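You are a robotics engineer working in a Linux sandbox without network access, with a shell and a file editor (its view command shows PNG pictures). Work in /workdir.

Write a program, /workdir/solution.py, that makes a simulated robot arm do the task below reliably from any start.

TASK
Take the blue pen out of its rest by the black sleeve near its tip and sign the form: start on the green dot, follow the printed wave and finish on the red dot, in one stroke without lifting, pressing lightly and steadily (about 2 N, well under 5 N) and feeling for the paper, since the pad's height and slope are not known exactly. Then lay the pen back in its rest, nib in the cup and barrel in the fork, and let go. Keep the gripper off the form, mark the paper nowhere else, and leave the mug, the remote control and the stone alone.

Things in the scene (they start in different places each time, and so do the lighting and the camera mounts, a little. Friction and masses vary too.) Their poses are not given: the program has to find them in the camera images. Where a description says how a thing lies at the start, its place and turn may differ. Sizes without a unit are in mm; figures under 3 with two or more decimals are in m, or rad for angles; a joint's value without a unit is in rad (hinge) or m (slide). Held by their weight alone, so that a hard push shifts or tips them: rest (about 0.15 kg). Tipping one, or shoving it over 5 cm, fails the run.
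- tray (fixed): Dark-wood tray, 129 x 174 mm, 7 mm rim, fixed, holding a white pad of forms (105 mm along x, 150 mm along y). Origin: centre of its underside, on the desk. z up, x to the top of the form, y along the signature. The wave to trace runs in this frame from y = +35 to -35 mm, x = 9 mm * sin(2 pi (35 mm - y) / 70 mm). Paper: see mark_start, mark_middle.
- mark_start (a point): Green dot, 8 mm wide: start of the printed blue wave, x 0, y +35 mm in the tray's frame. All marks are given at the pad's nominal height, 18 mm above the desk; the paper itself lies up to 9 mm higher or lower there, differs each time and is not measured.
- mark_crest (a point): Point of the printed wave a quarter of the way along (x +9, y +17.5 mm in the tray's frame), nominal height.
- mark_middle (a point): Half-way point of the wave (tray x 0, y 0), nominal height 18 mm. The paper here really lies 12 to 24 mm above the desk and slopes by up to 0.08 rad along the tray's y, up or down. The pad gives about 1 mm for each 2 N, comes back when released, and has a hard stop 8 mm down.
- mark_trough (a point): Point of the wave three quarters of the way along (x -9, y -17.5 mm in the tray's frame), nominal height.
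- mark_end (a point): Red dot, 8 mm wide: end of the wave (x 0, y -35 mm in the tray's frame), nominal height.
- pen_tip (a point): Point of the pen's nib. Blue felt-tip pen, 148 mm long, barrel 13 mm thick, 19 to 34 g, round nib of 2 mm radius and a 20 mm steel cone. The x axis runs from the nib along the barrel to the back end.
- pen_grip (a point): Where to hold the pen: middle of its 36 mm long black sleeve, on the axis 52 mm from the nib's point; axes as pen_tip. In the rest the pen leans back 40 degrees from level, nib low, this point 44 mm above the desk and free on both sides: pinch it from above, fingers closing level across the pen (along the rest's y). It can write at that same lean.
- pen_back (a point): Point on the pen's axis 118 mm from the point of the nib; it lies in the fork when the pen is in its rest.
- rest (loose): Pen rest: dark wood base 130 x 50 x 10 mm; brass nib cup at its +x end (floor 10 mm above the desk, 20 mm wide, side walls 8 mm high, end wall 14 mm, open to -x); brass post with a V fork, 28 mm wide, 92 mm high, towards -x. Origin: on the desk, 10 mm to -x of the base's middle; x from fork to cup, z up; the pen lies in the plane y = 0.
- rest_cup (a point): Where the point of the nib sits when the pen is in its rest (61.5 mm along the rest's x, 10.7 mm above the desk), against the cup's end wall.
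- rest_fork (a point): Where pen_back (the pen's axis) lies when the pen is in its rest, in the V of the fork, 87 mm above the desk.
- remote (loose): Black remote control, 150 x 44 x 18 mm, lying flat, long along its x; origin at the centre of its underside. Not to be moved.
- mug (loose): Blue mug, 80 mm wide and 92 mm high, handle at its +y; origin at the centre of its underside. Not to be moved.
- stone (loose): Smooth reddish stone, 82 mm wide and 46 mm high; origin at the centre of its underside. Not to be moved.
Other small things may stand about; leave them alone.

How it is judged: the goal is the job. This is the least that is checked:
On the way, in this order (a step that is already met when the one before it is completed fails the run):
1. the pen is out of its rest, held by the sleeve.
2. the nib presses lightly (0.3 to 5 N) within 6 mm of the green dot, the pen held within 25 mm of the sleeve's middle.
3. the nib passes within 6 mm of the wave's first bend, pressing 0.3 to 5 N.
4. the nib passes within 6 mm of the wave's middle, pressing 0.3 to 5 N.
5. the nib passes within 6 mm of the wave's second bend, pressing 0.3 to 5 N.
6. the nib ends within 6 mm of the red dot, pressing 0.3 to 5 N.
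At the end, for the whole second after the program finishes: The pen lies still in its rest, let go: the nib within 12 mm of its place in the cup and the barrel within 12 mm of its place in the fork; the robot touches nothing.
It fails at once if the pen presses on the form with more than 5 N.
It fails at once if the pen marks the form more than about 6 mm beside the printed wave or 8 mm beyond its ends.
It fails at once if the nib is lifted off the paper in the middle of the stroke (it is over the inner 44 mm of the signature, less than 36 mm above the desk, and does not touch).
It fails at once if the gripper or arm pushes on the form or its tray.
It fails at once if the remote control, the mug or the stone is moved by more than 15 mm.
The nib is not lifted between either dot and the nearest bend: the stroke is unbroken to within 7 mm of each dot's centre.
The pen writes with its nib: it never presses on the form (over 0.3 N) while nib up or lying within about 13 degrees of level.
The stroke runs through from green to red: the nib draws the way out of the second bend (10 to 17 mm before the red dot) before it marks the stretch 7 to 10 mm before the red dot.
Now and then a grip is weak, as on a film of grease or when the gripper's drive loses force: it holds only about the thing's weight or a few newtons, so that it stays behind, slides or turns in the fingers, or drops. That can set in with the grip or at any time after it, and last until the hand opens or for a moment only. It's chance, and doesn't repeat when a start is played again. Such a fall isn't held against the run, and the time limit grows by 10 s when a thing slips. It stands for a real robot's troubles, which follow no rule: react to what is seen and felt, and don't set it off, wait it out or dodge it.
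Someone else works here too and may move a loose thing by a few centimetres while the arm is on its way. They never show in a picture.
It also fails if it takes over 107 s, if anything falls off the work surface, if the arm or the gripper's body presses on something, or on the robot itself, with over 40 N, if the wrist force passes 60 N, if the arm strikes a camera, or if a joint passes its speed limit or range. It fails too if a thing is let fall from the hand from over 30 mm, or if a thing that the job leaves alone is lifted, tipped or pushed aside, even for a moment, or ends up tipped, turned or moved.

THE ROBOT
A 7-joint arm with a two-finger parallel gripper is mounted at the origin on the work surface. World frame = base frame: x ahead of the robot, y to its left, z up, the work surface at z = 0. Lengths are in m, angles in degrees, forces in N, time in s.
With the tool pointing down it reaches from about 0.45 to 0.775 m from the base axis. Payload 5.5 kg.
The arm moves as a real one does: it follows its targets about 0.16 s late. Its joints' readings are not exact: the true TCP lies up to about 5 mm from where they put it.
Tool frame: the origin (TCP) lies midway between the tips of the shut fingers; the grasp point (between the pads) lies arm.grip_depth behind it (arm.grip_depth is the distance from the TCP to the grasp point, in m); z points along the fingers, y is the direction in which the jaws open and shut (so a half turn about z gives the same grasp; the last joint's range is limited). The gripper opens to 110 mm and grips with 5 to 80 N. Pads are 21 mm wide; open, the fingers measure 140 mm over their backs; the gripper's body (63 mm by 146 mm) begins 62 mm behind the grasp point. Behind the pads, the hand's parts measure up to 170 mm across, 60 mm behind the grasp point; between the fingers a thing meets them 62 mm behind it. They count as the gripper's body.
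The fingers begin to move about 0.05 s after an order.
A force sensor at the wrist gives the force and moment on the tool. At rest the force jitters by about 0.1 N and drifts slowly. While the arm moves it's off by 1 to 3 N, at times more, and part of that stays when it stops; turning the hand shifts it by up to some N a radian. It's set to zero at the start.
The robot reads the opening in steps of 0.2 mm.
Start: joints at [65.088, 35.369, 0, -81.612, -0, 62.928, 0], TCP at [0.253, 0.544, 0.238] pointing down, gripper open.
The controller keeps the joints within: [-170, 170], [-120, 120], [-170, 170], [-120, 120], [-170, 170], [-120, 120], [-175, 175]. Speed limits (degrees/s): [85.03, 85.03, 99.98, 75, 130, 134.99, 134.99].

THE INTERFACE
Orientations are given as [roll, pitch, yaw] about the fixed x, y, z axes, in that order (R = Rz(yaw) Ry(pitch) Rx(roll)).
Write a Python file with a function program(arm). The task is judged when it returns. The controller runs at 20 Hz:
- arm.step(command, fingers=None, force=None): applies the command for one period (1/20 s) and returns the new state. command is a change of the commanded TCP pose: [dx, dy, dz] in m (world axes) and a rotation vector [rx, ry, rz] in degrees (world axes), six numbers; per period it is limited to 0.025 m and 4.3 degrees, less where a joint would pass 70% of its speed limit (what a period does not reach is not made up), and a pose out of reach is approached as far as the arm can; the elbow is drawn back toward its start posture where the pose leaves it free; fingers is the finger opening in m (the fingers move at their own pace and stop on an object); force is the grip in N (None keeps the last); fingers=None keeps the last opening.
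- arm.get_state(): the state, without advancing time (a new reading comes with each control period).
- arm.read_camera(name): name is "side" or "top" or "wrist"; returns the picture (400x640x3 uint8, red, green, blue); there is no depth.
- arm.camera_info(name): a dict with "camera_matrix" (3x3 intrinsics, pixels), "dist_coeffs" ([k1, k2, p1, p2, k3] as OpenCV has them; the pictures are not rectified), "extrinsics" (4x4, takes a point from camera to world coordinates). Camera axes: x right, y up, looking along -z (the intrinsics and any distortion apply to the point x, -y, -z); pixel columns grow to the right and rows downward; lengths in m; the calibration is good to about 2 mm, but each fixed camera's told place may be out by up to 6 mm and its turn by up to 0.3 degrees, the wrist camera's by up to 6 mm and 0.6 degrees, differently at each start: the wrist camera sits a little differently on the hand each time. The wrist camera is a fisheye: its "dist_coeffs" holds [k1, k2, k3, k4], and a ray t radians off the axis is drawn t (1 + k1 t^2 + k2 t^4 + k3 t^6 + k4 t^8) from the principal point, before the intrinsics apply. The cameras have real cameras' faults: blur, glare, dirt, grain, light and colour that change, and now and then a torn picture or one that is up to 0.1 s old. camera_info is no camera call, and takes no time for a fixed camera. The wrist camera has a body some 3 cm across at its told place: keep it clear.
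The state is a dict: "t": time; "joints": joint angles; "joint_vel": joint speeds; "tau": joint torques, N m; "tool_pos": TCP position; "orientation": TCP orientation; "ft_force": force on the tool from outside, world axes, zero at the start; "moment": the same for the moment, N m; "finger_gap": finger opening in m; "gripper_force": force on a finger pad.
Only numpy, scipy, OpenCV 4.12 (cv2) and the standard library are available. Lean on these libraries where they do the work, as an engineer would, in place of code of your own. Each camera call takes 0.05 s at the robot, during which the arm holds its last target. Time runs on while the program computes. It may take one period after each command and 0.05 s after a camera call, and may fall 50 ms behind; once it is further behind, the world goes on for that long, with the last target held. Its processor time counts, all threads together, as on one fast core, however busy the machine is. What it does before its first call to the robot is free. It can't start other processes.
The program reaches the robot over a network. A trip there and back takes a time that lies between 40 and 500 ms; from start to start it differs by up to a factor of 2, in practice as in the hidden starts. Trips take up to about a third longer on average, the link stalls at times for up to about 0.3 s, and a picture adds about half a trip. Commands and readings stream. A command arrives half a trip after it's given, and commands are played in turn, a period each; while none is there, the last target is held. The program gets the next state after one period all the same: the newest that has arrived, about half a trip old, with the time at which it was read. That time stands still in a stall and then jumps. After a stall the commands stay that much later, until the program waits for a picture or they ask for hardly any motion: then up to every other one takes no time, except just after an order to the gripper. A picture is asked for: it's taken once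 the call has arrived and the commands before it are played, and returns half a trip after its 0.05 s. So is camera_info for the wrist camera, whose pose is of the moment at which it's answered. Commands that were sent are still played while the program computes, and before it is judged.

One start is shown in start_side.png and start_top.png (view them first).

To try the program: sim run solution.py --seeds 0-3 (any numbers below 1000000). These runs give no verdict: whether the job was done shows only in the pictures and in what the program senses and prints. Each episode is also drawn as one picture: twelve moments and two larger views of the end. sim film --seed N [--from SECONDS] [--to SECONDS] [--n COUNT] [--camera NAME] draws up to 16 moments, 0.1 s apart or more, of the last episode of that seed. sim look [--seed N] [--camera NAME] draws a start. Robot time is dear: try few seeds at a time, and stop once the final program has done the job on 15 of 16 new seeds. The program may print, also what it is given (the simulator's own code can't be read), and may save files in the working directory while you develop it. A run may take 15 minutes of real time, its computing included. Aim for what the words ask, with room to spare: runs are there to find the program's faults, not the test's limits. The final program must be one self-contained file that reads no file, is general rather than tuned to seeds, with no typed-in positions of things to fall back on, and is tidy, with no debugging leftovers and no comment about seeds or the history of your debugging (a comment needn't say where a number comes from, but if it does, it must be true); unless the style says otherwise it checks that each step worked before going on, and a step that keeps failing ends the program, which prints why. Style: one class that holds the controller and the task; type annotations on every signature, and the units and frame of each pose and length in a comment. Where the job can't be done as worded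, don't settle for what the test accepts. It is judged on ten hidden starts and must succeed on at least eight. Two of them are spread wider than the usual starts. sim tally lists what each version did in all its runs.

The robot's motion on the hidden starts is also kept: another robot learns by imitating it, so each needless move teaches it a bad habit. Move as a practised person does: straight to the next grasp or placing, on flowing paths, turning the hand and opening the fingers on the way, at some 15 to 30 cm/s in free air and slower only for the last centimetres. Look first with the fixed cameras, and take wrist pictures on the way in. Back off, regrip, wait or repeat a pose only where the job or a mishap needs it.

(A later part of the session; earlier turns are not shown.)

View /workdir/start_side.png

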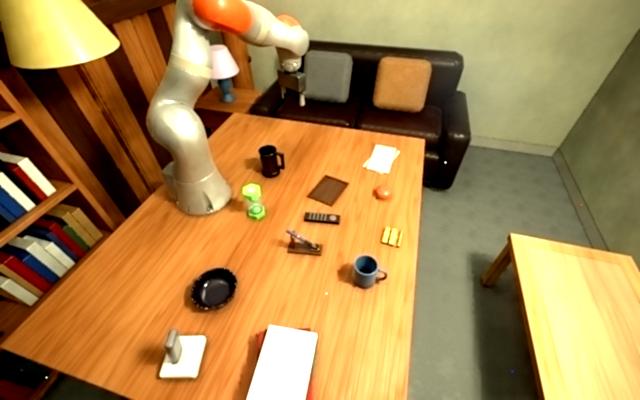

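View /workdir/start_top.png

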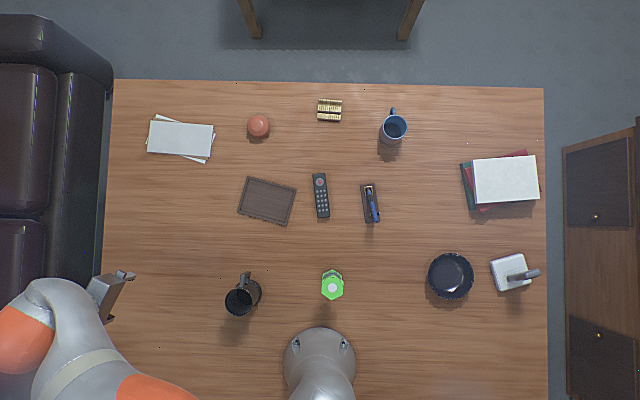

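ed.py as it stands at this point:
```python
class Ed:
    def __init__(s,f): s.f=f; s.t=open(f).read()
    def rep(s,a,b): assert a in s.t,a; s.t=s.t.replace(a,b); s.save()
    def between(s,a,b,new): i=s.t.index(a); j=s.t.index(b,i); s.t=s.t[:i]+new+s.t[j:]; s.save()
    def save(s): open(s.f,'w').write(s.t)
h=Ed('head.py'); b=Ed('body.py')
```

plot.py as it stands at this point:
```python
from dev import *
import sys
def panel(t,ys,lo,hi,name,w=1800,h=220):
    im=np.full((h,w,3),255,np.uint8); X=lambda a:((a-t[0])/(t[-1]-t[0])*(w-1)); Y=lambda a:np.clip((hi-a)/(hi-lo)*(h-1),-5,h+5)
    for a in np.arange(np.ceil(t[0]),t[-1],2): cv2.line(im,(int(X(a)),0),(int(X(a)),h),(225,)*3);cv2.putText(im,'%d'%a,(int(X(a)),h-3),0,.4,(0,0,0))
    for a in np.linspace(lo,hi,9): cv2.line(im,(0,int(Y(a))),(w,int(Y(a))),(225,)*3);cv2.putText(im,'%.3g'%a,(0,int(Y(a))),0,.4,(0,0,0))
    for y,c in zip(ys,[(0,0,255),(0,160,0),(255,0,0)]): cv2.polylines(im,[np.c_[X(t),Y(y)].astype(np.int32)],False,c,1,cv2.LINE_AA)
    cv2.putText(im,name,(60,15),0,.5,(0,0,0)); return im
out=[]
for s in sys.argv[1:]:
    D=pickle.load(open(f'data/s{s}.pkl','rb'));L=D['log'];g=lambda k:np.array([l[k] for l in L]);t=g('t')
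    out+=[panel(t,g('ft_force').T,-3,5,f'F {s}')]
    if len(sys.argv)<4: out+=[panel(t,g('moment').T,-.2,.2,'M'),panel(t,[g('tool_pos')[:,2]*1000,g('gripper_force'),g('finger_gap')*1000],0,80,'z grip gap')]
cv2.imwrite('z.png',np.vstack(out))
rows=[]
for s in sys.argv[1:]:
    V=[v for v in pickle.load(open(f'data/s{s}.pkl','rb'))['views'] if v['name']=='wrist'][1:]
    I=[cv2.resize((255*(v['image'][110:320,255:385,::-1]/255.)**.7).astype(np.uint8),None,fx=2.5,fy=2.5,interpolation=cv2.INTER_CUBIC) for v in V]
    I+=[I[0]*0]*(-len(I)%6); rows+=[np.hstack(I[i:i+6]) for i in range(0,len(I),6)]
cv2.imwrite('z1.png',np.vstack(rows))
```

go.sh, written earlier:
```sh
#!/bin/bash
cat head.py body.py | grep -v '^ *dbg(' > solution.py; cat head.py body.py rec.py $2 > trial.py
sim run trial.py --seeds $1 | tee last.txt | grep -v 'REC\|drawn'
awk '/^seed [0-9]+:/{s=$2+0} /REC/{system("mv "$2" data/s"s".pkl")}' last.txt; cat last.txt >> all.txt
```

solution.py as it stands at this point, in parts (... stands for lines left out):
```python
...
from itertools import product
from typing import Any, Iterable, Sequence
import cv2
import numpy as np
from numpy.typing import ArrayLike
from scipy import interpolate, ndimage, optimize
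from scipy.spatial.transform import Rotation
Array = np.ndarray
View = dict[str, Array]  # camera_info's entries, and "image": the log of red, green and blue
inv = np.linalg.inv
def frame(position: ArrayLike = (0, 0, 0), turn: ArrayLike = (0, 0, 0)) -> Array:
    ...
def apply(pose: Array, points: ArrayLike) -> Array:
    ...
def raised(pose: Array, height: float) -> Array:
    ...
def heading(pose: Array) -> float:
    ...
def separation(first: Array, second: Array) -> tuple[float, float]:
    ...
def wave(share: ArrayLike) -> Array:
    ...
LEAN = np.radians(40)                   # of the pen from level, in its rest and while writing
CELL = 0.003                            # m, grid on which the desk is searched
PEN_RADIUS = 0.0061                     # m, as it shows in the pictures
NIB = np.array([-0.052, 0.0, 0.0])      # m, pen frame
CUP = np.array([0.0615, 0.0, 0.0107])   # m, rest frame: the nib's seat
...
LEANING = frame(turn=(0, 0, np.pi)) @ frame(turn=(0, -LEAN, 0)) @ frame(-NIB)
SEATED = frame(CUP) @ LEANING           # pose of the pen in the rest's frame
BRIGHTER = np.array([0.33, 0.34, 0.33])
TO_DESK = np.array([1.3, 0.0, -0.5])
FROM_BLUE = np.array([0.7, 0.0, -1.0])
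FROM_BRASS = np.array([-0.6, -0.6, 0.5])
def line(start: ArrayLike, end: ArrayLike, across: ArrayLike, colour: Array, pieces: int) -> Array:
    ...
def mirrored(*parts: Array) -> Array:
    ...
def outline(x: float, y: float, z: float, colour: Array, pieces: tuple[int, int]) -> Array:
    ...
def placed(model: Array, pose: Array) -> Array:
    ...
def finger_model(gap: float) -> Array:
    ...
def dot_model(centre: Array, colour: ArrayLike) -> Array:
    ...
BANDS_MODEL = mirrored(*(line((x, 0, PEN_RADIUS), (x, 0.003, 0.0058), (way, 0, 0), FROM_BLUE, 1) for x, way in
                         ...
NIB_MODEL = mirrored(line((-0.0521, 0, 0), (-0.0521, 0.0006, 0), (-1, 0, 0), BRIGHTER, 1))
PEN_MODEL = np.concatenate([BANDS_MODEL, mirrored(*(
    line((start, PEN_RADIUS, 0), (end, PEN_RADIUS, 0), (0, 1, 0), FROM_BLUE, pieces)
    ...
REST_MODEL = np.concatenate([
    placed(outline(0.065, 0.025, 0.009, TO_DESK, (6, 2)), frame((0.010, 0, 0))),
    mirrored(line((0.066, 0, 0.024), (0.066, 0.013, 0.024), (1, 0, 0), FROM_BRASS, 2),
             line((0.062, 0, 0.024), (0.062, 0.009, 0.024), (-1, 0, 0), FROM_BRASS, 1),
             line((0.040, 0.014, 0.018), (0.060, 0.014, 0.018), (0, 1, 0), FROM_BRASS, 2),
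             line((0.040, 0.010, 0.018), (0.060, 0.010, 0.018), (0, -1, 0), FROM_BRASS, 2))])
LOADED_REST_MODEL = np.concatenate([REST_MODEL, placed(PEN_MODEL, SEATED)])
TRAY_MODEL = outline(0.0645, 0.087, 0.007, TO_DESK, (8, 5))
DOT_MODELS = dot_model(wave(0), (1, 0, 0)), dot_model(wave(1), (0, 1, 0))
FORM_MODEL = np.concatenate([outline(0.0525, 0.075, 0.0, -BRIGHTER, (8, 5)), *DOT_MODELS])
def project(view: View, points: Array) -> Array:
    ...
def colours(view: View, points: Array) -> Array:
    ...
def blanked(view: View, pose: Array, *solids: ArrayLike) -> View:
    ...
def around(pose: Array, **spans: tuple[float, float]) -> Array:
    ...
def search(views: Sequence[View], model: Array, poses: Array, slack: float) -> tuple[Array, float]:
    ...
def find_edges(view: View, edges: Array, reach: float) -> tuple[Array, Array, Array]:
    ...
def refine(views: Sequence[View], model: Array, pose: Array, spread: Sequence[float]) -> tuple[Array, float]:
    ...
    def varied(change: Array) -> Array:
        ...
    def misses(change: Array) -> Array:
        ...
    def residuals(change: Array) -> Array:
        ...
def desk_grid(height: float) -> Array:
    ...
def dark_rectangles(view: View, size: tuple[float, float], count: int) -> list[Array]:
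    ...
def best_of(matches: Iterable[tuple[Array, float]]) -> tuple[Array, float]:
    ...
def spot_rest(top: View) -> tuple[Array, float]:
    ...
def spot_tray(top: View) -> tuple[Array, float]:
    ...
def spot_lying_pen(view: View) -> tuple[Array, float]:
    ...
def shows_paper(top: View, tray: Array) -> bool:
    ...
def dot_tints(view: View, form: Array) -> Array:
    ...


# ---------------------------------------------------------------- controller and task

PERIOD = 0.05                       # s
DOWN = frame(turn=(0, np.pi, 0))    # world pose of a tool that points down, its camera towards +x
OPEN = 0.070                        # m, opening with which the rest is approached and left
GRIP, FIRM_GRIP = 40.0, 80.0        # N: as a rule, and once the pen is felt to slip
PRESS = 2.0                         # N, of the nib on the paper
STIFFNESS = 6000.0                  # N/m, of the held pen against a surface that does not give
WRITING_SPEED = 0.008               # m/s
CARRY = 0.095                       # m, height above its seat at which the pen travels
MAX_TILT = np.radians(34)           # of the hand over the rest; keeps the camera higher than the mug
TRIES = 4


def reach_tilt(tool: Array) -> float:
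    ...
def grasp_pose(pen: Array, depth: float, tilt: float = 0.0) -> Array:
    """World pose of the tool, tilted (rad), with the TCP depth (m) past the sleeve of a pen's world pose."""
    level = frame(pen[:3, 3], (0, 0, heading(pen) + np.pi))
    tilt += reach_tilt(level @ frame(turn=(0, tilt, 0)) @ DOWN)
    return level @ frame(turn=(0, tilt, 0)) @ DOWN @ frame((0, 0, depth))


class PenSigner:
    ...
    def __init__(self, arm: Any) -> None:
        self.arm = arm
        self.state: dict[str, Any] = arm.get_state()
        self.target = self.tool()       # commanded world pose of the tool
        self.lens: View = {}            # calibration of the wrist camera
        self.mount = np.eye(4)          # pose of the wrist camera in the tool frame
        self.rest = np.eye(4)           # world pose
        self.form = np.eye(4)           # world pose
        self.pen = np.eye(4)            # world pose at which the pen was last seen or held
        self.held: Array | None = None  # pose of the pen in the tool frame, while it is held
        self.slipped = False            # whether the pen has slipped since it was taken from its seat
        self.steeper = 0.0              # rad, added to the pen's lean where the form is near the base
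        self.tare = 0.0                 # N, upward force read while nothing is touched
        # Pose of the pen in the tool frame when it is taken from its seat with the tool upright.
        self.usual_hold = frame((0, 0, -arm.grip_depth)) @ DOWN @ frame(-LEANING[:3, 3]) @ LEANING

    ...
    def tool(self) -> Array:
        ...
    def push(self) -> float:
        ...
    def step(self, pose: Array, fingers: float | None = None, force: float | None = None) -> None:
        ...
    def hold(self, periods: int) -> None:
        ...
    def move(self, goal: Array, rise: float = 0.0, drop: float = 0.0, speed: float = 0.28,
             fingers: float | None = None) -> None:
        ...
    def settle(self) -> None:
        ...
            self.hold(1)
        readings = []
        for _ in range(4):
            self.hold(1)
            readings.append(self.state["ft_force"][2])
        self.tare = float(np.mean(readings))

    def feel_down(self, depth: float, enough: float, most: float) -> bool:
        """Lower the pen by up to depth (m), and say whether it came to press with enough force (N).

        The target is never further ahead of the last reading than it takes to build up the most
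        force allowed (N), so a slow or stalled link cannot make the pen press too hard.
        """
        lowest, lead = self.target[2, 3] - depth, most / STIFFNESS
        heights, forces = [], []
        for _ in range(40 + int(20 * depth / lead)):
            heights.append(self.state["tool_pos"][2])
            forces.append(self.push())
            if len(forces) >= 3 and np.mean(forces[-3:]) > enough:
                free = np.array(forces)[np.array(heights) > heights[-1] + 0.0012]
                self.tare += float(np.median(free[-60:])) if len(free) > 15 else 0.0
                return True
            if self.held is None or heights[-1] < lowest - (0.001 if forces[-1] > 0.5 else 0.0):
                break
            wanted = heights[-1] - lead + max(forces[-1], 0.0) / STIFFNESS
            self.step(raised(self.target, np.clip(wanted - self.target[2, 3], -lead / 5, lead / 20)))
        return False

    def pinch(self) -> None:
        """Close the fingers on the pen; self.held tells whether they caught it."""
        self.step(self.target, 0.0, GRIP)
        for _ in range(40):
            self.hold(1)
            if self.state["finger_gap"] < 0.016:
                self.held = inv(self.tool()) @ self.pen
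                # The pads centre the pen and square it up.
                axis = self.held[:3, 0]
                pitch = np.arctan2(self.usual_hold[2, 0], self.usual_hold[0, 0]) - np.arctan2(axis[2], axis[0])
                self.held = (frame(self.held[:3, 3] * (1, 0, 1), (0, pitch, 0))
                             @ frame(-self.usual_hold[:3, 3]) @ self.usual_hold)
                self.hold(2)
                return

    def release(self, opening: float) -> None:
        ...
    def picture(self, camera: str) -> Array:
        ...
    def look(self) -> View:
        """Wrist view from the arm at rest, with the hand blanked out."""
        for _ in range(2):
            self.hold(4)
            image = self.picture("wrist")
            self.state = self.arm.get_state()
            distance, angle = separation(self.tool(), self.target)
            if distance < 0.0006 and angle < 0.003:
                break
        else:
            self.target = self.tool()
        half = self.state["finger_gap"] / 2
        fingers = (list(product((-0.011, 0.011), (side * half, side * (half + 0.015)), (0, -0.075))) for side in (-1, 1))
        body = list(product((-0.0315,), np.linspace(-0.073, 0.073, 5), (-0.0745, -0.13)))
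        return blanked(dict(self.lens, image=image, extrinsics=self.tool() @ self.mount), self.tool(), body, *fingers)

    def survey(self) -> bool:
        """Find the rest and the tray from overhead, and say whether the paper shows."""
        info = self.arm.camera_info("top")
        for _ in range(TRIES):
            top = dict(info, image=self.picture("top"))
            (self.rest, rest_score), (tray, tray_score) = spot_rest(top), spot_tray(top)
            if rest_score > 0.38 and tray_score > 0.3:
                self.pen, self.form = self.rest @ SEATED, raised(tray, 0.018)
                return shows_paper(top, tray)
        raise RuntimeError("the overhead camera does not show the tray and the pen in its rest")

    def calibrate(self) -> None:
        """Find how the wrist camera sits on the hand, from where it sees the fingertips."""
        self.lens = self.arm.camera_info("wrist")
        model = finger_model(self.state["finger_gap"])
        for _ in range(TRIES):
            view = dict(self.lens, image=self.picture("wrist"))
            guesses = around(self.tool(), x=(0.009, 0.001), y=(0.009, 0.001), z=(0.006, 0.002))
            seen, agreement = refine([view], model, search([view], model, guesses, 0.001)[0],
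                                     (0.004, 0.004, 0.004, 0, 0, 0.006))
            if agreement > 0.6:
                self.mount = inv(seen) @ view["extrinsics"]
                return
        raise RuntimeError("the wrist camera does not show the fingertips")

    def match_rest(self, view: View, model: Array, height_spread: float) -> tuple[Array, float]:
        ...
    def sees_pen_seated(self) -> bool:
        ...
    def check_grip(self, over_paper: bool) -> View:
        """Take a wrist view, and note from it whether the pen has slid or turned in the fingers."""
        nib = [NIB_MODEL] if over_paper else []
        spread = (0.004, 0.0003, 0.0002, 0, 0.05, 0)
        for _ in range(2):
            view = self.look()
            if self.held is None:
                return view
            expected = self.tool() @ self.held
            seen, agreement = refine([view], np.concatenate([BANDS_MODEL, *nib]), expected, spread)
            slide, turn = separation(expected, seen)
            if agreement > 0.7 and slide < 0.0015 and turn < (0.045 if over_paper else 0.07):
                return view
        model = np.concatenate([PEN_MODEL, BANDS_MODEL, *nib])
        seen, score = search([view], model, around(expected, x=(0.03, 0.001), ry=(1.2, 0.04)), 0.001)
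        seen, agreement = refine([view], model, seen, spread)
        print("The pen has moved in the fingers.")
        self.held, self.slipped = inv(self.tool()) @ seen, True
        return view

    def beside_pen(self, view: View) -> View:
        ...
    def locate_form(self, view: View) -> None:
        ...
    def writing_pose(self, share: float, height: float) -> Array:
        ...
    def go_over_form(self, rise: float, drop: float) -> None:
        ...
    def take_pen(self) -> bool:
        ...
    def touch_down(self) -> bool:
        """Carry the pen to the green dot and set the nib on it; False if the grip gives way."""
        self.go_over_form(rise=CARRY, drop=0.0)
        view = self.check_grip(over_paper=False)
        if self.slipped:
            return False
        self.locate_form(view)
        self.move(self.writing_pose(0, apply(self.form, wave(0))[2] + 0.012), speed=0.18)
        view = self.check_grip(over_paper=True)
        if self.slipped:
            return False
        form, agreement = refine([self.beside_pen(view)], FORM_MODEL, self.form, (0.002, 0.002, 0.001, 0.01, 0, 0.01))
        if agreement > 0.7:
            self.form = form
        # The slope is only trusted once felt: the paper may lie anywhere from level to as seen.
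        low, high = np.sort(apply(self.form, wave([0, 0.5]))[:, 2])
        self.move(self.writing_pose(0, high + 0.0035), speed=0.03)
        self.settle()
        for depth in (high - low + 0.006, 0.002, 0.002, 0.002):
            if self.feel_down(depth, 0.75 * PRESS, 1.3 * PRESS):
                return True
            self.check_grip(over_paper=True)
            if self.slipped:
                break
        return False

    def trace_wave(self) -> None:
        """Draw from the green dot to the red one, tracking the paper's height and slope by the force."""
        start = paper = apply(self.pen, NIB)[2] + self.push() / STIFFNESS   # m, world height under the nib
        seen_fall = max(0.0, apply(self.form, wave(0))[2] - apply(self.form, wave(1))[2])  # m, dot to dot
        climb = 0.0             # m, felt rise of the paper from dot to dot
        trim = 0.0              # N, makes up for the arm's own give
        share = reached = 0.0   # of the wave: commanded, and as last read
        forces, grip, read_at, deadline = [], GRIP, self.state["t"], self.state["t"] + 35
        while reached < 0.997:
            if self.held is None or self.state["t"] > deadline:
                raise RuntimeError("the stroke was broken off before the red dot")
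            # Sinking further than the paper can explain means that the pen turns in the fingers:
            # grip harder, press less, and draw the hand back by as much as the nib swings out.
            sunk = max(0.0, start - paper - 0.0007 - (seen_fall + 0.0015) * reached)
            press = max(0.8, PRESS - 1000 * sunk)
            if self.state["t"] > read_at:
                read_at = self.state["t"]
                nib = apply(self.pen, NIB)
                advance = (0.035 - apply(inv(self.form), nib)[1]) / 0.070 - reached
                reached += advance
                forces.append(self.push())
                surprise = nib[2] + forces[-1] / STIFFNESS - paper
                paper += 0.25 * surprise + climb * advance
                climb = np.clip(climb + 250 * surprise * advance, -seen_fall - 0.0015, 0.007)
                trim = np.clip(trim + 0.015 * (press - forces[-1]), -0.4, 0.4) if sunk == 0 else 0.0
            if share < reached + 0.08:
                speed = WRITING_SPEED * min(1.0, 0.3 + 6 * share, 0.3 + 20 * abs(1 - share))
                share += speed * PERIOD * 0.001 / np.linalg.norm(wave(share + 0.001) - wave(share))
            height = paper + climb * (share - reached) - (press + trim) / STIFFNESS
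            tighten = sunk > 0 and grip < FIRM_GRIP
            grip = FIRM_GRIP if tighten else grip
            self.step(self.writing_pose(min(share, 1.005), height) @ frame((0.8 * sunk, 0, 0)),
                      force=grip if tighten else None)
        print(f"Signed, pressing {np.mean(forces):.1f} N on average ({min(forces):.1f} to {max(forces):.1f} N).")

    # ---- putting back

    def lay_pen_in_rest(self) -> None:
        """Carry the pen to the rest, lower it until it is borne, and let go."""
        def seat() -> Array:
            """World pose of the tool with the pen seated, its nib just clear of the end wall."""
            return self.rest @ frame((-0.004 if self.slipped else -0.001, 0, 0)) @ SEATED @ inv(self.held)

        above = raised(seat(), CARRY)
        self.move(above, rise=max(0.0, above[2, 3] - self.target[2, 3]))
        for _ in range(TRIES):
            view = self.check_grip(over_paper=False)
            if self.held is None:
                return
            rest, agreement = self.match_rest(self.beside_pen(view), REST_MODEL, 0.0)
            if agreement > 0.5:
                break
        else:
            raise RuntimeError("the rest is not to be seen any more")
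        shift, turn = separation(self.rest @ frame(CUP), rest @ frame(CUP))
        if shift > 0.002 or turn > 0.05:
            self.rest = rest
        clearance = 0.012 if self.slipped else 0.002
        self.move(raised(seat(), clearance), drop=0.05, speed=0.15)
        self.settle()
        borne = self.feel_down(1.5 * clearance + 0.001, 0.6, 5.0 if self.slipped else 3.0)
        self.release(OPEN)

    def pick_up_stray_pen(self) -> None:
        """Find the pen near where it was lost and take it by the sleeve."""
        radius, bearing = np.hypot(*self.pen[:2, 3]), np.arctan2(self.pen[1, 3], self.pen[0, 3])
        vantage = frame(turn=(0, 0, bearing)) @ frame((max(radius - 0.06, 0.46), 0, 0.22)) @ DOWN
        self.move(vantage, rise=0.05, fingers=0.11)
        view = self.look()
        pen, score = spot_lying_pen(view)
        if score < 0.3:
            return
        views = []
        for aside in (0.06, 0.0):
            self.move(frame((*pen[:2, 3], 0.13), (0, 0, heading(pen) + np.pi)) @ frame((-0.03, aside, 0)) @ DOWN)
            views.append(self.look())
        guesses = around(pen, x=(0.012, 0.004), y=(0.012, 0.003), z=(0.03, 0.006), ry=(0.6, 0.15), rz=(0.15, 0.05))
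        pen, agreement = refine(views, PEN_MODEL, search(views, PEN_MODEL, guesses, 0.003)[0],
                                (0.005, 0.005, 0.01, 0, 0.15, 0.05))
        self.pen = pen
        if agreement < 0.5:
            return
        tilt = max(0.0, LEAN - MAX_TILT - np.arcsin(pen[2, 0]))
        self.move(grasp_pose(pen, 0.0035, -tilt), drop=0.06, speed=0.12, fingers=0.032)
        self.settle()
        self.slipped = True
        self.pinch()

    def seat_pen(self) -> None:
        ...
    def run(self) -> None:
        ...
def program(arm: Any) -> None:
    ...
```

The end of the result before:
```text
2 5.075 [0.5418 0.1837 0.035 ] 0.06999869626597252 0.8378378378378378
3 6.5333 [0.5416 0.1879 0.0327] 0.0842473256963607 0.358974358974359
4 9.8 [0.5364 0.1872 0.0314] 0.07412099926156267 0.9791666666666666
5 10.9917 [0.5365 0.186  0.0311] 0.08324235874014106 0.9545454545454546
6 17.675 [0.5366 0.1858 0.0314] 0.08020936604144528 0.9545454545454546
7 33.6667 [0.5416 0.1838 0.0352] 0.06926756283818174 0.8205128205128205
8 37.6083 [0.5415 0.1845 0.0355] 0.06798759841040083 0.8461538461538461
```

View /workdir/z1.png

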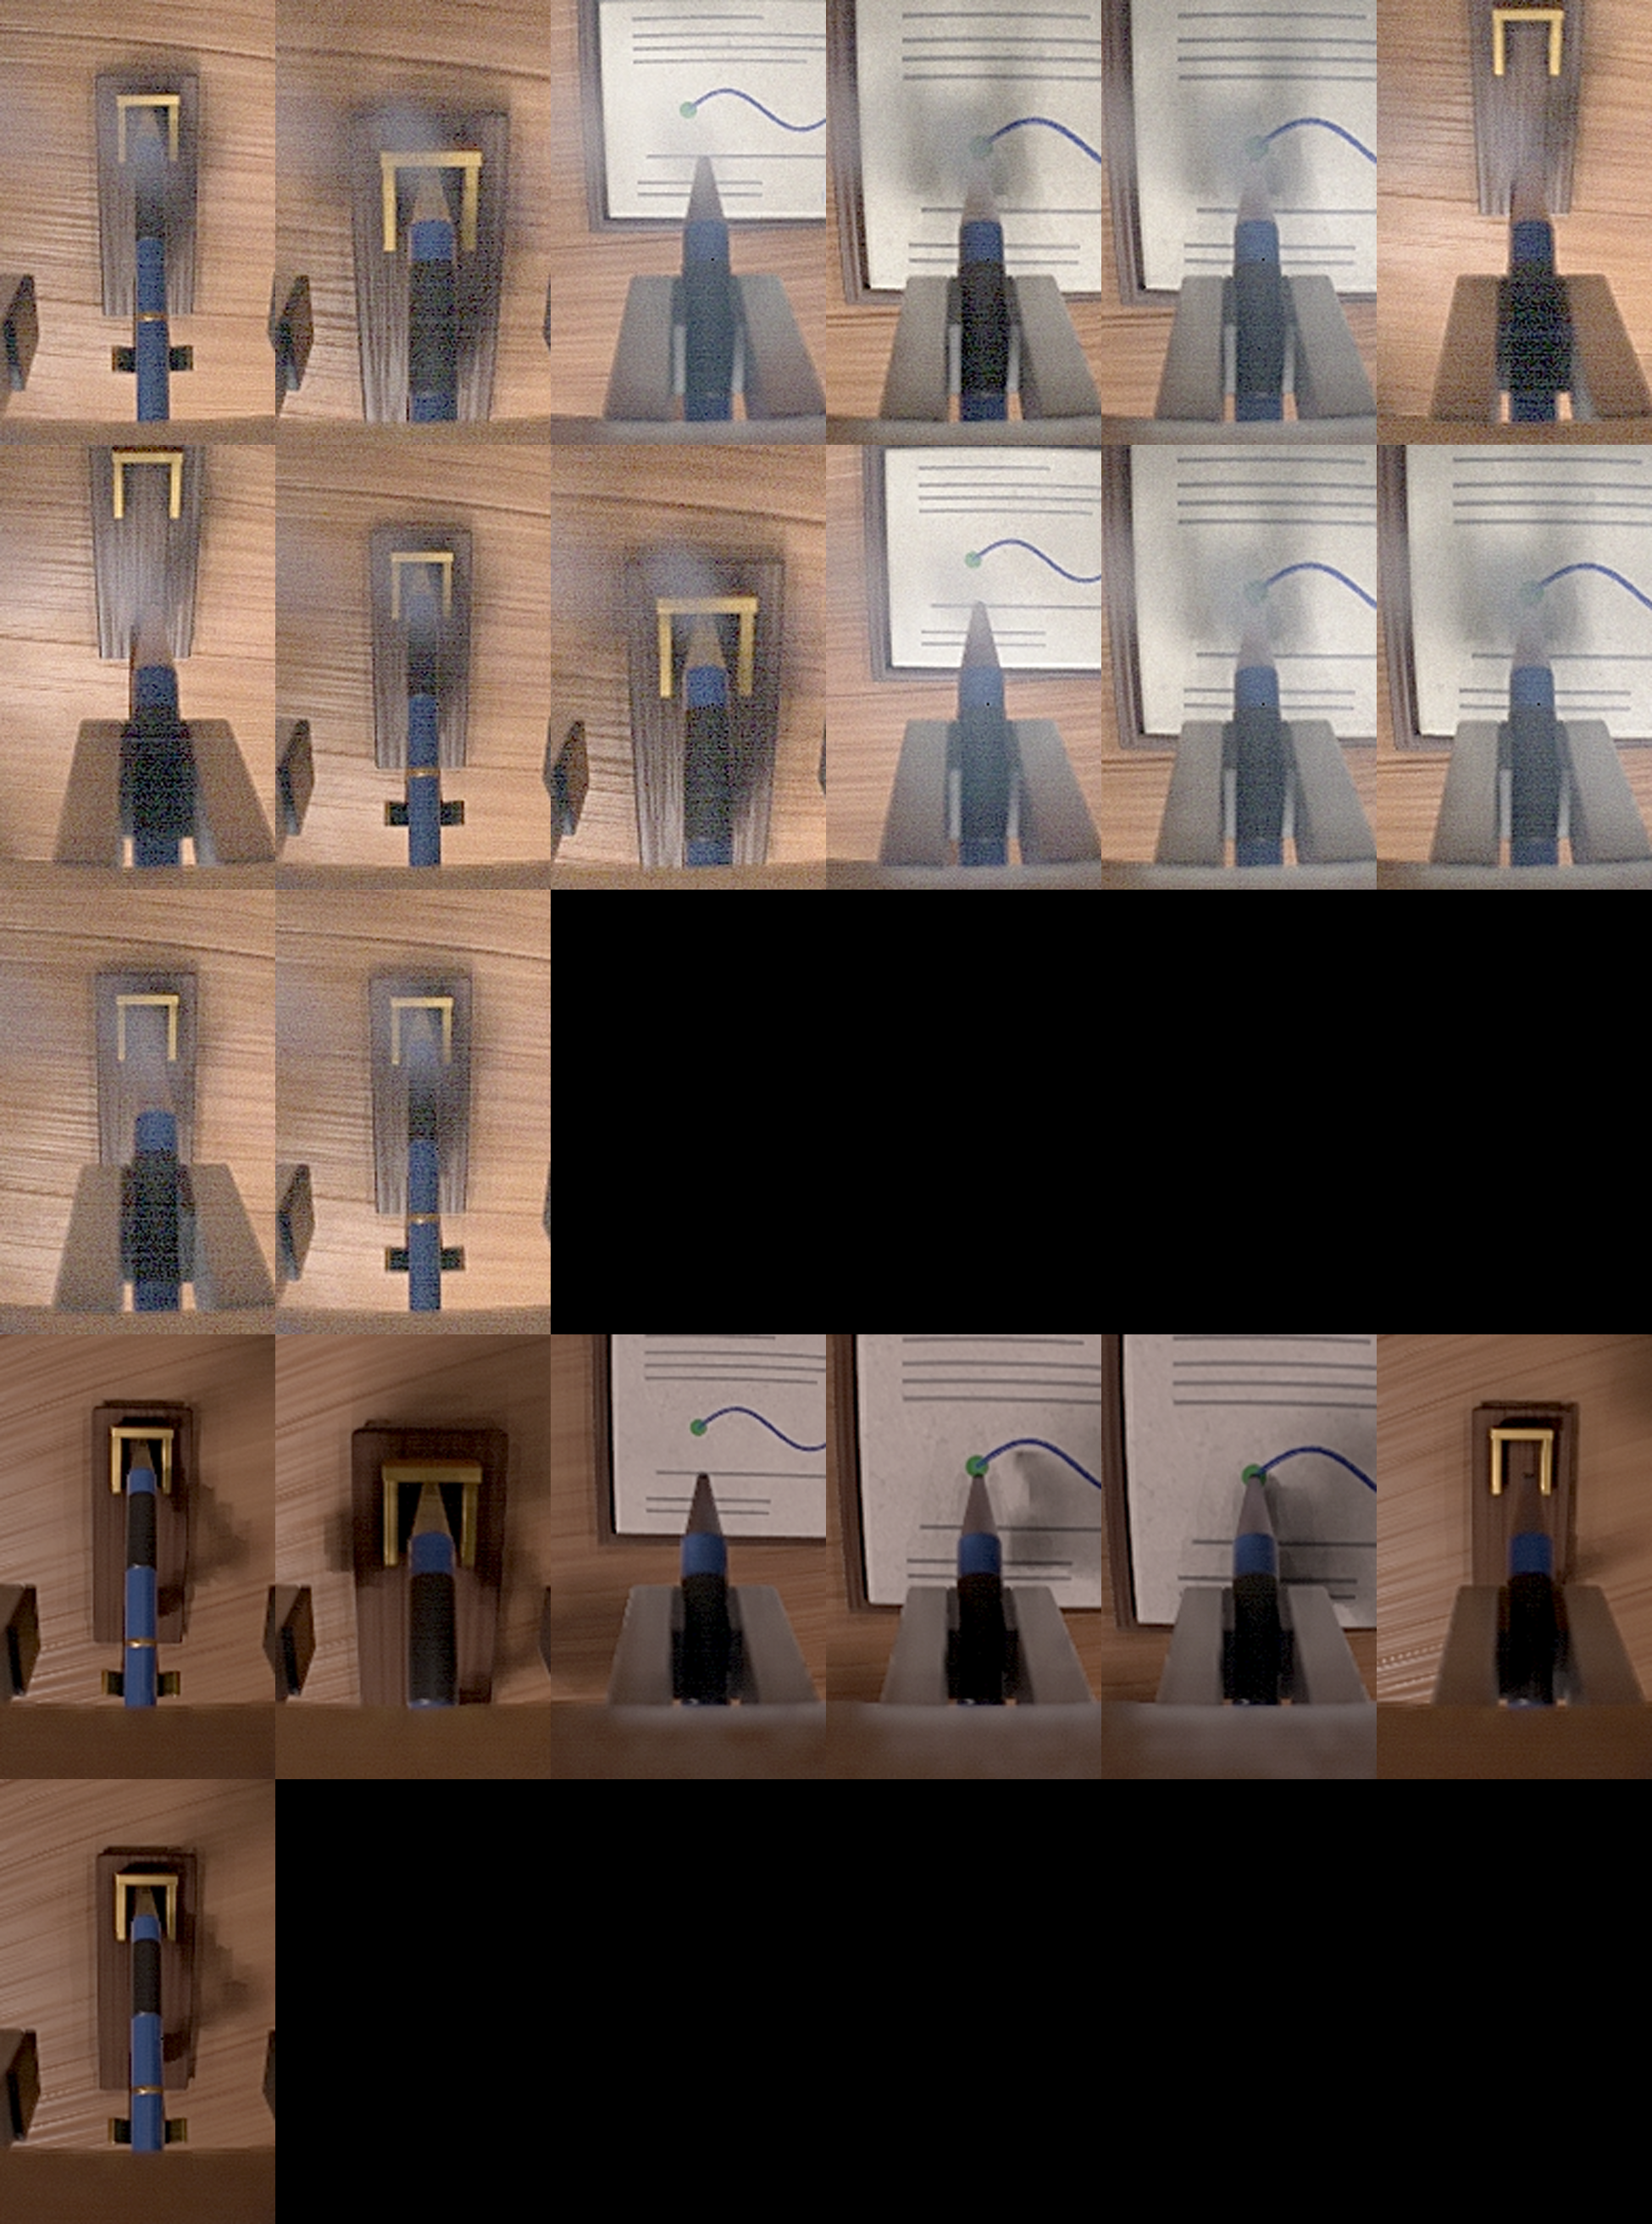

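```bash
cd /workdir; python3 - <<'E'
from ed import *
b.between("    def feel_down(","    def pinch(",'''    def feel_down(self, depth: float, enough: float, most: float) -> float | None:
        """Lower the pen by up to depth (m) until it presses with enough force (N).

        Returns the stiffness felt (N/m), or None if nothing was met or the pen kept yielding.
        The target is never further ahead of the last reading than it takes to build up the most
        force allowed (N), so a slow or stalled link cannot make the pen press too hard.
        """
        clear, lowest, lead = self.target[2, 3], self.target[2, 3] - depth, most / STIFFNESS
        heights, forces = [], []
        for _ in range(80 + int(20 * depth / lead)):
            heights.append(self.state["tool_pos"][2])
            forces.append(self.push())
            height, force = np.mean(heights[-3:]), np.sum(forces[-3:]) / 3
            if force > enough:
                free = np.array(forces)[np.array(heights) > clear + 0.0007]
                self.tare += float(np.median(free[-60:])) if len(free) > 15 else 0.0
                return float((force - TOUCH) / max(clear - height, 1e-5))
            clear = height if force < TOUCH else clear
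            if self.held is None or clear < lowest or clear - height > 0.0012 * enough:
                break
            wanted = heights[-1] - lead + max(forces[-1], 0.0) / STIFFNESS
            self.step(raised(self.target, np.clip(wanted - self.target[2, 3], -lead / 5, lead / 20)))
        return None

''')
b.rep("STIFFNESS = 6000.0 ","TOUCH = 0.45                        # N, the least force that stands out from the sensor's jitter\nSTIFFNESS = 6000.0 ")
b.rep("GRIP, FIRM_GRIP = 40.0, 80.0        # N: as a rule, and once the pen is felt to slip","""GRIP = 40.0                         # N
FIRM_GRIP = 80.0                    # N, once the pen is felt to slip in the stroke
LIGHT_GRIP = 5.0                    # N, lets the pen swivel between the pads
PINCH = np.array([0.003, 0, 0])     # m, pen frame; held here, both ends of the sleeve are in view""")
b.rep("level = frame(pen[:3, 3], (0","level = frame(apply(pen, PINCH), (0")
b.rep("frame((0, 0, -arm.grip_depth)) @ DOWN @ frame(-LEANING[:3, 3]) @ LEANING","frame((0, 0, -arm.grip_depth)) @ DOWN @ frame(-apply(LEANING, PINCH)) @ LEANING")
b.between("        body = list(product","    def survey",'''        body = (list(product((-0.0315,), (y, y + 0.0292), (-0.0745, -0.13))) for y in np.arange(5) * 0.0292 - 0.073)
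        return blanked(dict(self.lens, image=image, extrinsics=self.tool() @ self.mount), self.tool(), *body, *fingers)

''')
b.rep("if agreement > 0.7 and slide < 0.0015 and turn < (0.045 if over_paper else 0.07):","if agreement > 0.6 and slide < 0.0015 and turn < 0.06:")
b.between("        for depth in (high - low","    def trace_wave",'''        for depth in (high - low + 0.0072, 0.002):
            stiffness = self.feel_down(depth, 0.75 * PRESS, 1.3 * PRESS)
            if stiffness is not None:
                dbg('touch', self.state['t'], (apply(self.pen,NIB)-apply(self.form,wave(0)))*1000, 'vs centre', (apply(self.pen,NIB)[2]-self.form[2,3])*1000, self.tare, self.steeper, 'k', stiffness)
                self.stiffness = float(np.clip(1.5 * stiffness, 2200, STIFFNESS))
                return True
            self.check_grip(over_paper=True)
            if self.slipped:
                break
        self.slipped = True
        return False

''')
b.rep("        self.tare = 0.0 ","        self.stiffness = STIFFNESS      # N/m, of the pen on the paper, erring on the stiff side\n        self.tare = 0.0 ")
b.rep("self.push() / STIFFNESS   #","self.push() / self.stiffness   #")
b.rep("forces[-1] / STIFFNESS - paper","forces[-1] / self.stiffness - paper")
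b.rep("(press + trim) / STIFFNESS","(press + trim) / self.stiffness")
b.between("        seen_fall = max","        trim = 0.0",'''        seen_climb = apply(self.form, wave(1))[2] - apply(self.form, wave(0))[2]  # m, from dot to dot
        fall = max(0.0, -seen_climb) + 0.0015   # m, the most that the paper can fall from dot to dot
        climb = 0.7 * seen_climb                # m, from dot to dot; corrected by what is felt
''')
b.rep("(seen_fall + 0.0015) * reached","fall * reached");b.rep("-seen_fall - 0.0015","-fall");b.rep("seen_fall*1000","seen_climb*1000")
b.between("    def lay_pen_in_rest","        for _ in range(TRIES):",'''    def seat_pose(self) -> Array:
        """World pose of the tool at which the held pen is seated, its nib just clear of the end wall."""
        pen = self.rest @ SEATED @ frame((0.004 if self.slipped else 0.001, 0, 0))
        pen[2, 3] = (self.rest @ SEATED)[2, 3]
        if not self.slipped:
            return pen @ inv(self.held)
        # The hand makes up for only part of a large turn; the pen swivels through the remainder.
        pivot = apply(inv(self.held), (0, 0, -self.arm.grip_depth)) * (1, 0, 0)
        turn = Rotation.from_matrix((inv(self.usual_hold) @ self.held)[:3, :3]).as_rotvec()[1]
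        tool = grasp_pose(pen @ frame(pivot - PINCH), 0.0, np.clip(turn, 0, MAX_TILT) if turn > 0.5 else 0.0)
        return tool @ frame(-apply(self.held, pivot))

    def lay_pen_in_rest(self) -> None:
        """Carry the pen to the rest, lower it until it is borne, and let go."""
        above = raised(self.seat_pose(), CARRY)
        self.move(above, rise=max(0.0, above[2, 3] - self.target[2, 3]))
''')
b.between("        clearance = 0.012 if","    def pick_up",'''        if self.slipped:
            self.move(raised(self.seat_pose(), 0.04), drop=0.03, speed=0.15)
            self.settle()
            for height in np.arange(0.04, 0.001, -0.0007):
                self.step(raised(self.target, -0.0007), force=LIGHT_GRIP if height == 0.04 else None)
                if self.push() > 2.5:
                    break
            dbg('swivel', height, self.push())
        else:
            self.move(raised(self.seat_pose(), 0.0018), drop=0.05, speed=0.15)
            self.settle()
            self.feel_down(0.003, TOUCH, 3.0)
        dbg('borne', self.state['t'], apply(inv(self.rest)@self.pen,NIB)-CUP)
        self.release(OPEN)

''')
E
cat > turn.py <<'E'
def _program(arm):
    p=PenSigner(arm); p.survey(); p.calibrate(); p.seat_pen(); p.take_pen()
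    p.go_over_form(CARRY,0); p.locate_form(p.check_grip(False)); h=p.held
    base=p.writing_pose(.5,p.form[2,3])@frame((.04,0,0))
    p.move(raised(base,.004)); p.settle(); p.step(p.target,force=5)
    for a in (.1,.2,.35,.5,.7,.9):
        d=.053*(np.sin(LEAN)-np.sin(LEAN-a))
        p.move(raised(base,-d),speed=.015); p.look(); print(a,p.push())
    p.step(p.target,force=40); p.move(raised(base,.05)); p.check_grip(False); p.seat_pen()
E
./go.sh 1 turn.py; cp data/s1.pkl data/sturn.pkl; python3 plot.py 1
```

View /workdir/z1.png

```text
seed 1: stopped at 34.74 s: the program stopped with an error, or used up its computing time (34.74 s, 0.94 s of it while the program computed)
  peaks (forces smoothed over 0.04 s; joint_speed as a share of its limit): {'wrist_N': 10.64, 'joint_speed': 0.39}
  printed:
    Traceback (most recent call last):
      File "/workdir/trial.py", line 839, in program
        try: _program(r)
             ~~~~~~~~^^^
      File "/workdir/trial.py", line 852, in _program
        p.step(p.target,force=40); p.move(raised(base,.05)); p.check_grip(False); p.seat_pen()
                                                                                  ~~~~~~~~~~^^
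      File "/workdir/trial.py", line 794, in seat_pen
        self.pick_up_stray_pen()
        ~~~~~~~~~~~~~~~~~~~~~~^^
      File "/workdir/trial.py", line 771, in pick_up_stray_pen
        pen, agreement = refine(views, PEN_MODEL, search(views, PEN_MODEL, guesses, 0.003)[0],
                                                  ~~~~~~^^^^^^^^^^^^^^^^^^^^^^^^^^^^^^^^^^
      File "/workdir/trial.py", line 194, in search
        contrast = np.einsum("pnc,nc->pn", np.subtract(*np.split(colours(view, probes), 2, 1)), model[:, 3])
                                                                 ~~~~~~~^^^^^^^^^^^^^^
      File "/workdir/trial.py", line 165, in colours
        seen = cv2.remap(view["image"], pixels, None, cv2.INTER_LINEAR, borderMode=cv2.BORDER_REPLICATE)
    cv2.error: OpenCV(4.12.0) /io/opencv/modules/imgproc/src/imgwarp.cpp:1713: error: (-215:Assertion failed) dst.cols < SHRT_MAX && dst.rows < SHRT_MAX && src.cols < SHRT_MAX && src.rows < SHRT_MAX in function 'remap'
    
      survey 0.6488 0.754 [0.429, 0.2648] [0.5181, -0.0975]
      mount [-0.0784, -0.0006, -0.1378] 1.0
      rest near 3.225 [0.4356, 0.2608, 0.0013] 0.2686 0.6428 0.8276
      seated [0.0, 0.0001, 0.0] 0.6806 0.7917
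      take [-0.1136, -0.4092, 0.0] 0.8235
      held 7.725 [0.2803, 0.0037, -0.0014] -0.0086 0.8
      form 7.725 [0.5189, -0.071, 0.0326] 0.2639 0.0227 0.9783 0.161 -0.6848
    0.1 0.5776702082789662
    0.2 1.449000738564392
    0.35 1.6532599322810375
    0.5 1.8908038716184803
    0.7 1.5890013752665124
    0.9 10.317970997123924
      held 17.85 [-0.0, -0.0, 0.0] -0.0 0.0
      held 18.3333 [-0.0, 0.0, -0.0] 0.0 0.0
      held far [3.6598, -0.0104, -4.8009] 0.7824 0.1402 0.4
    The pen has moved in the fingers.
      held 20.9083 [0.3581, 0.0077, 0.0016] -0.0147 0.4
      held 21.4417 [0.3555, 0.0086, 0.0011] -0.0143 0.4
      held far [-0.3968, 0.0217, 0.0309] 0.0667 0.1214 0.5
    The pen has moved in the fingers.
      rest near 21.4417 [0.436, 0.2592, 0.0013] 0.2967 0.549 0.6471
      rest far [0.4359, 0.2599, 0.0013] 0.2799 0.5365 0.6471
      rest shift 0.0005 0.0282
      swivel 0.0015 0.7103
      borne 25.775 [0.0057, -0.0, 0.0211]
      rest near 28.725 [0.4345, 0.2628, 0.0004] 0.2259 0.2976 0.5536
      rest far [0.4355, 0.2703, 0.0082] 0.0972 0.2933 0.4286
      seated [-0.0042, -0.0001, 0.0] 0.1389 0.4167
      rest near 29.5083 [0.4345, 0.2628, 0.0008] 0.2237 0.2887 0.5965
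      rest far [0.4355, 0.2703, 0.0078] 0.0968 0.2805 0.4464
      seated [-0.006, -0.0, 0.0] 0.1601 0.4583
      stray [0.5695, 0.2969, 0.0122] -2.88 0.7402
1 run
```

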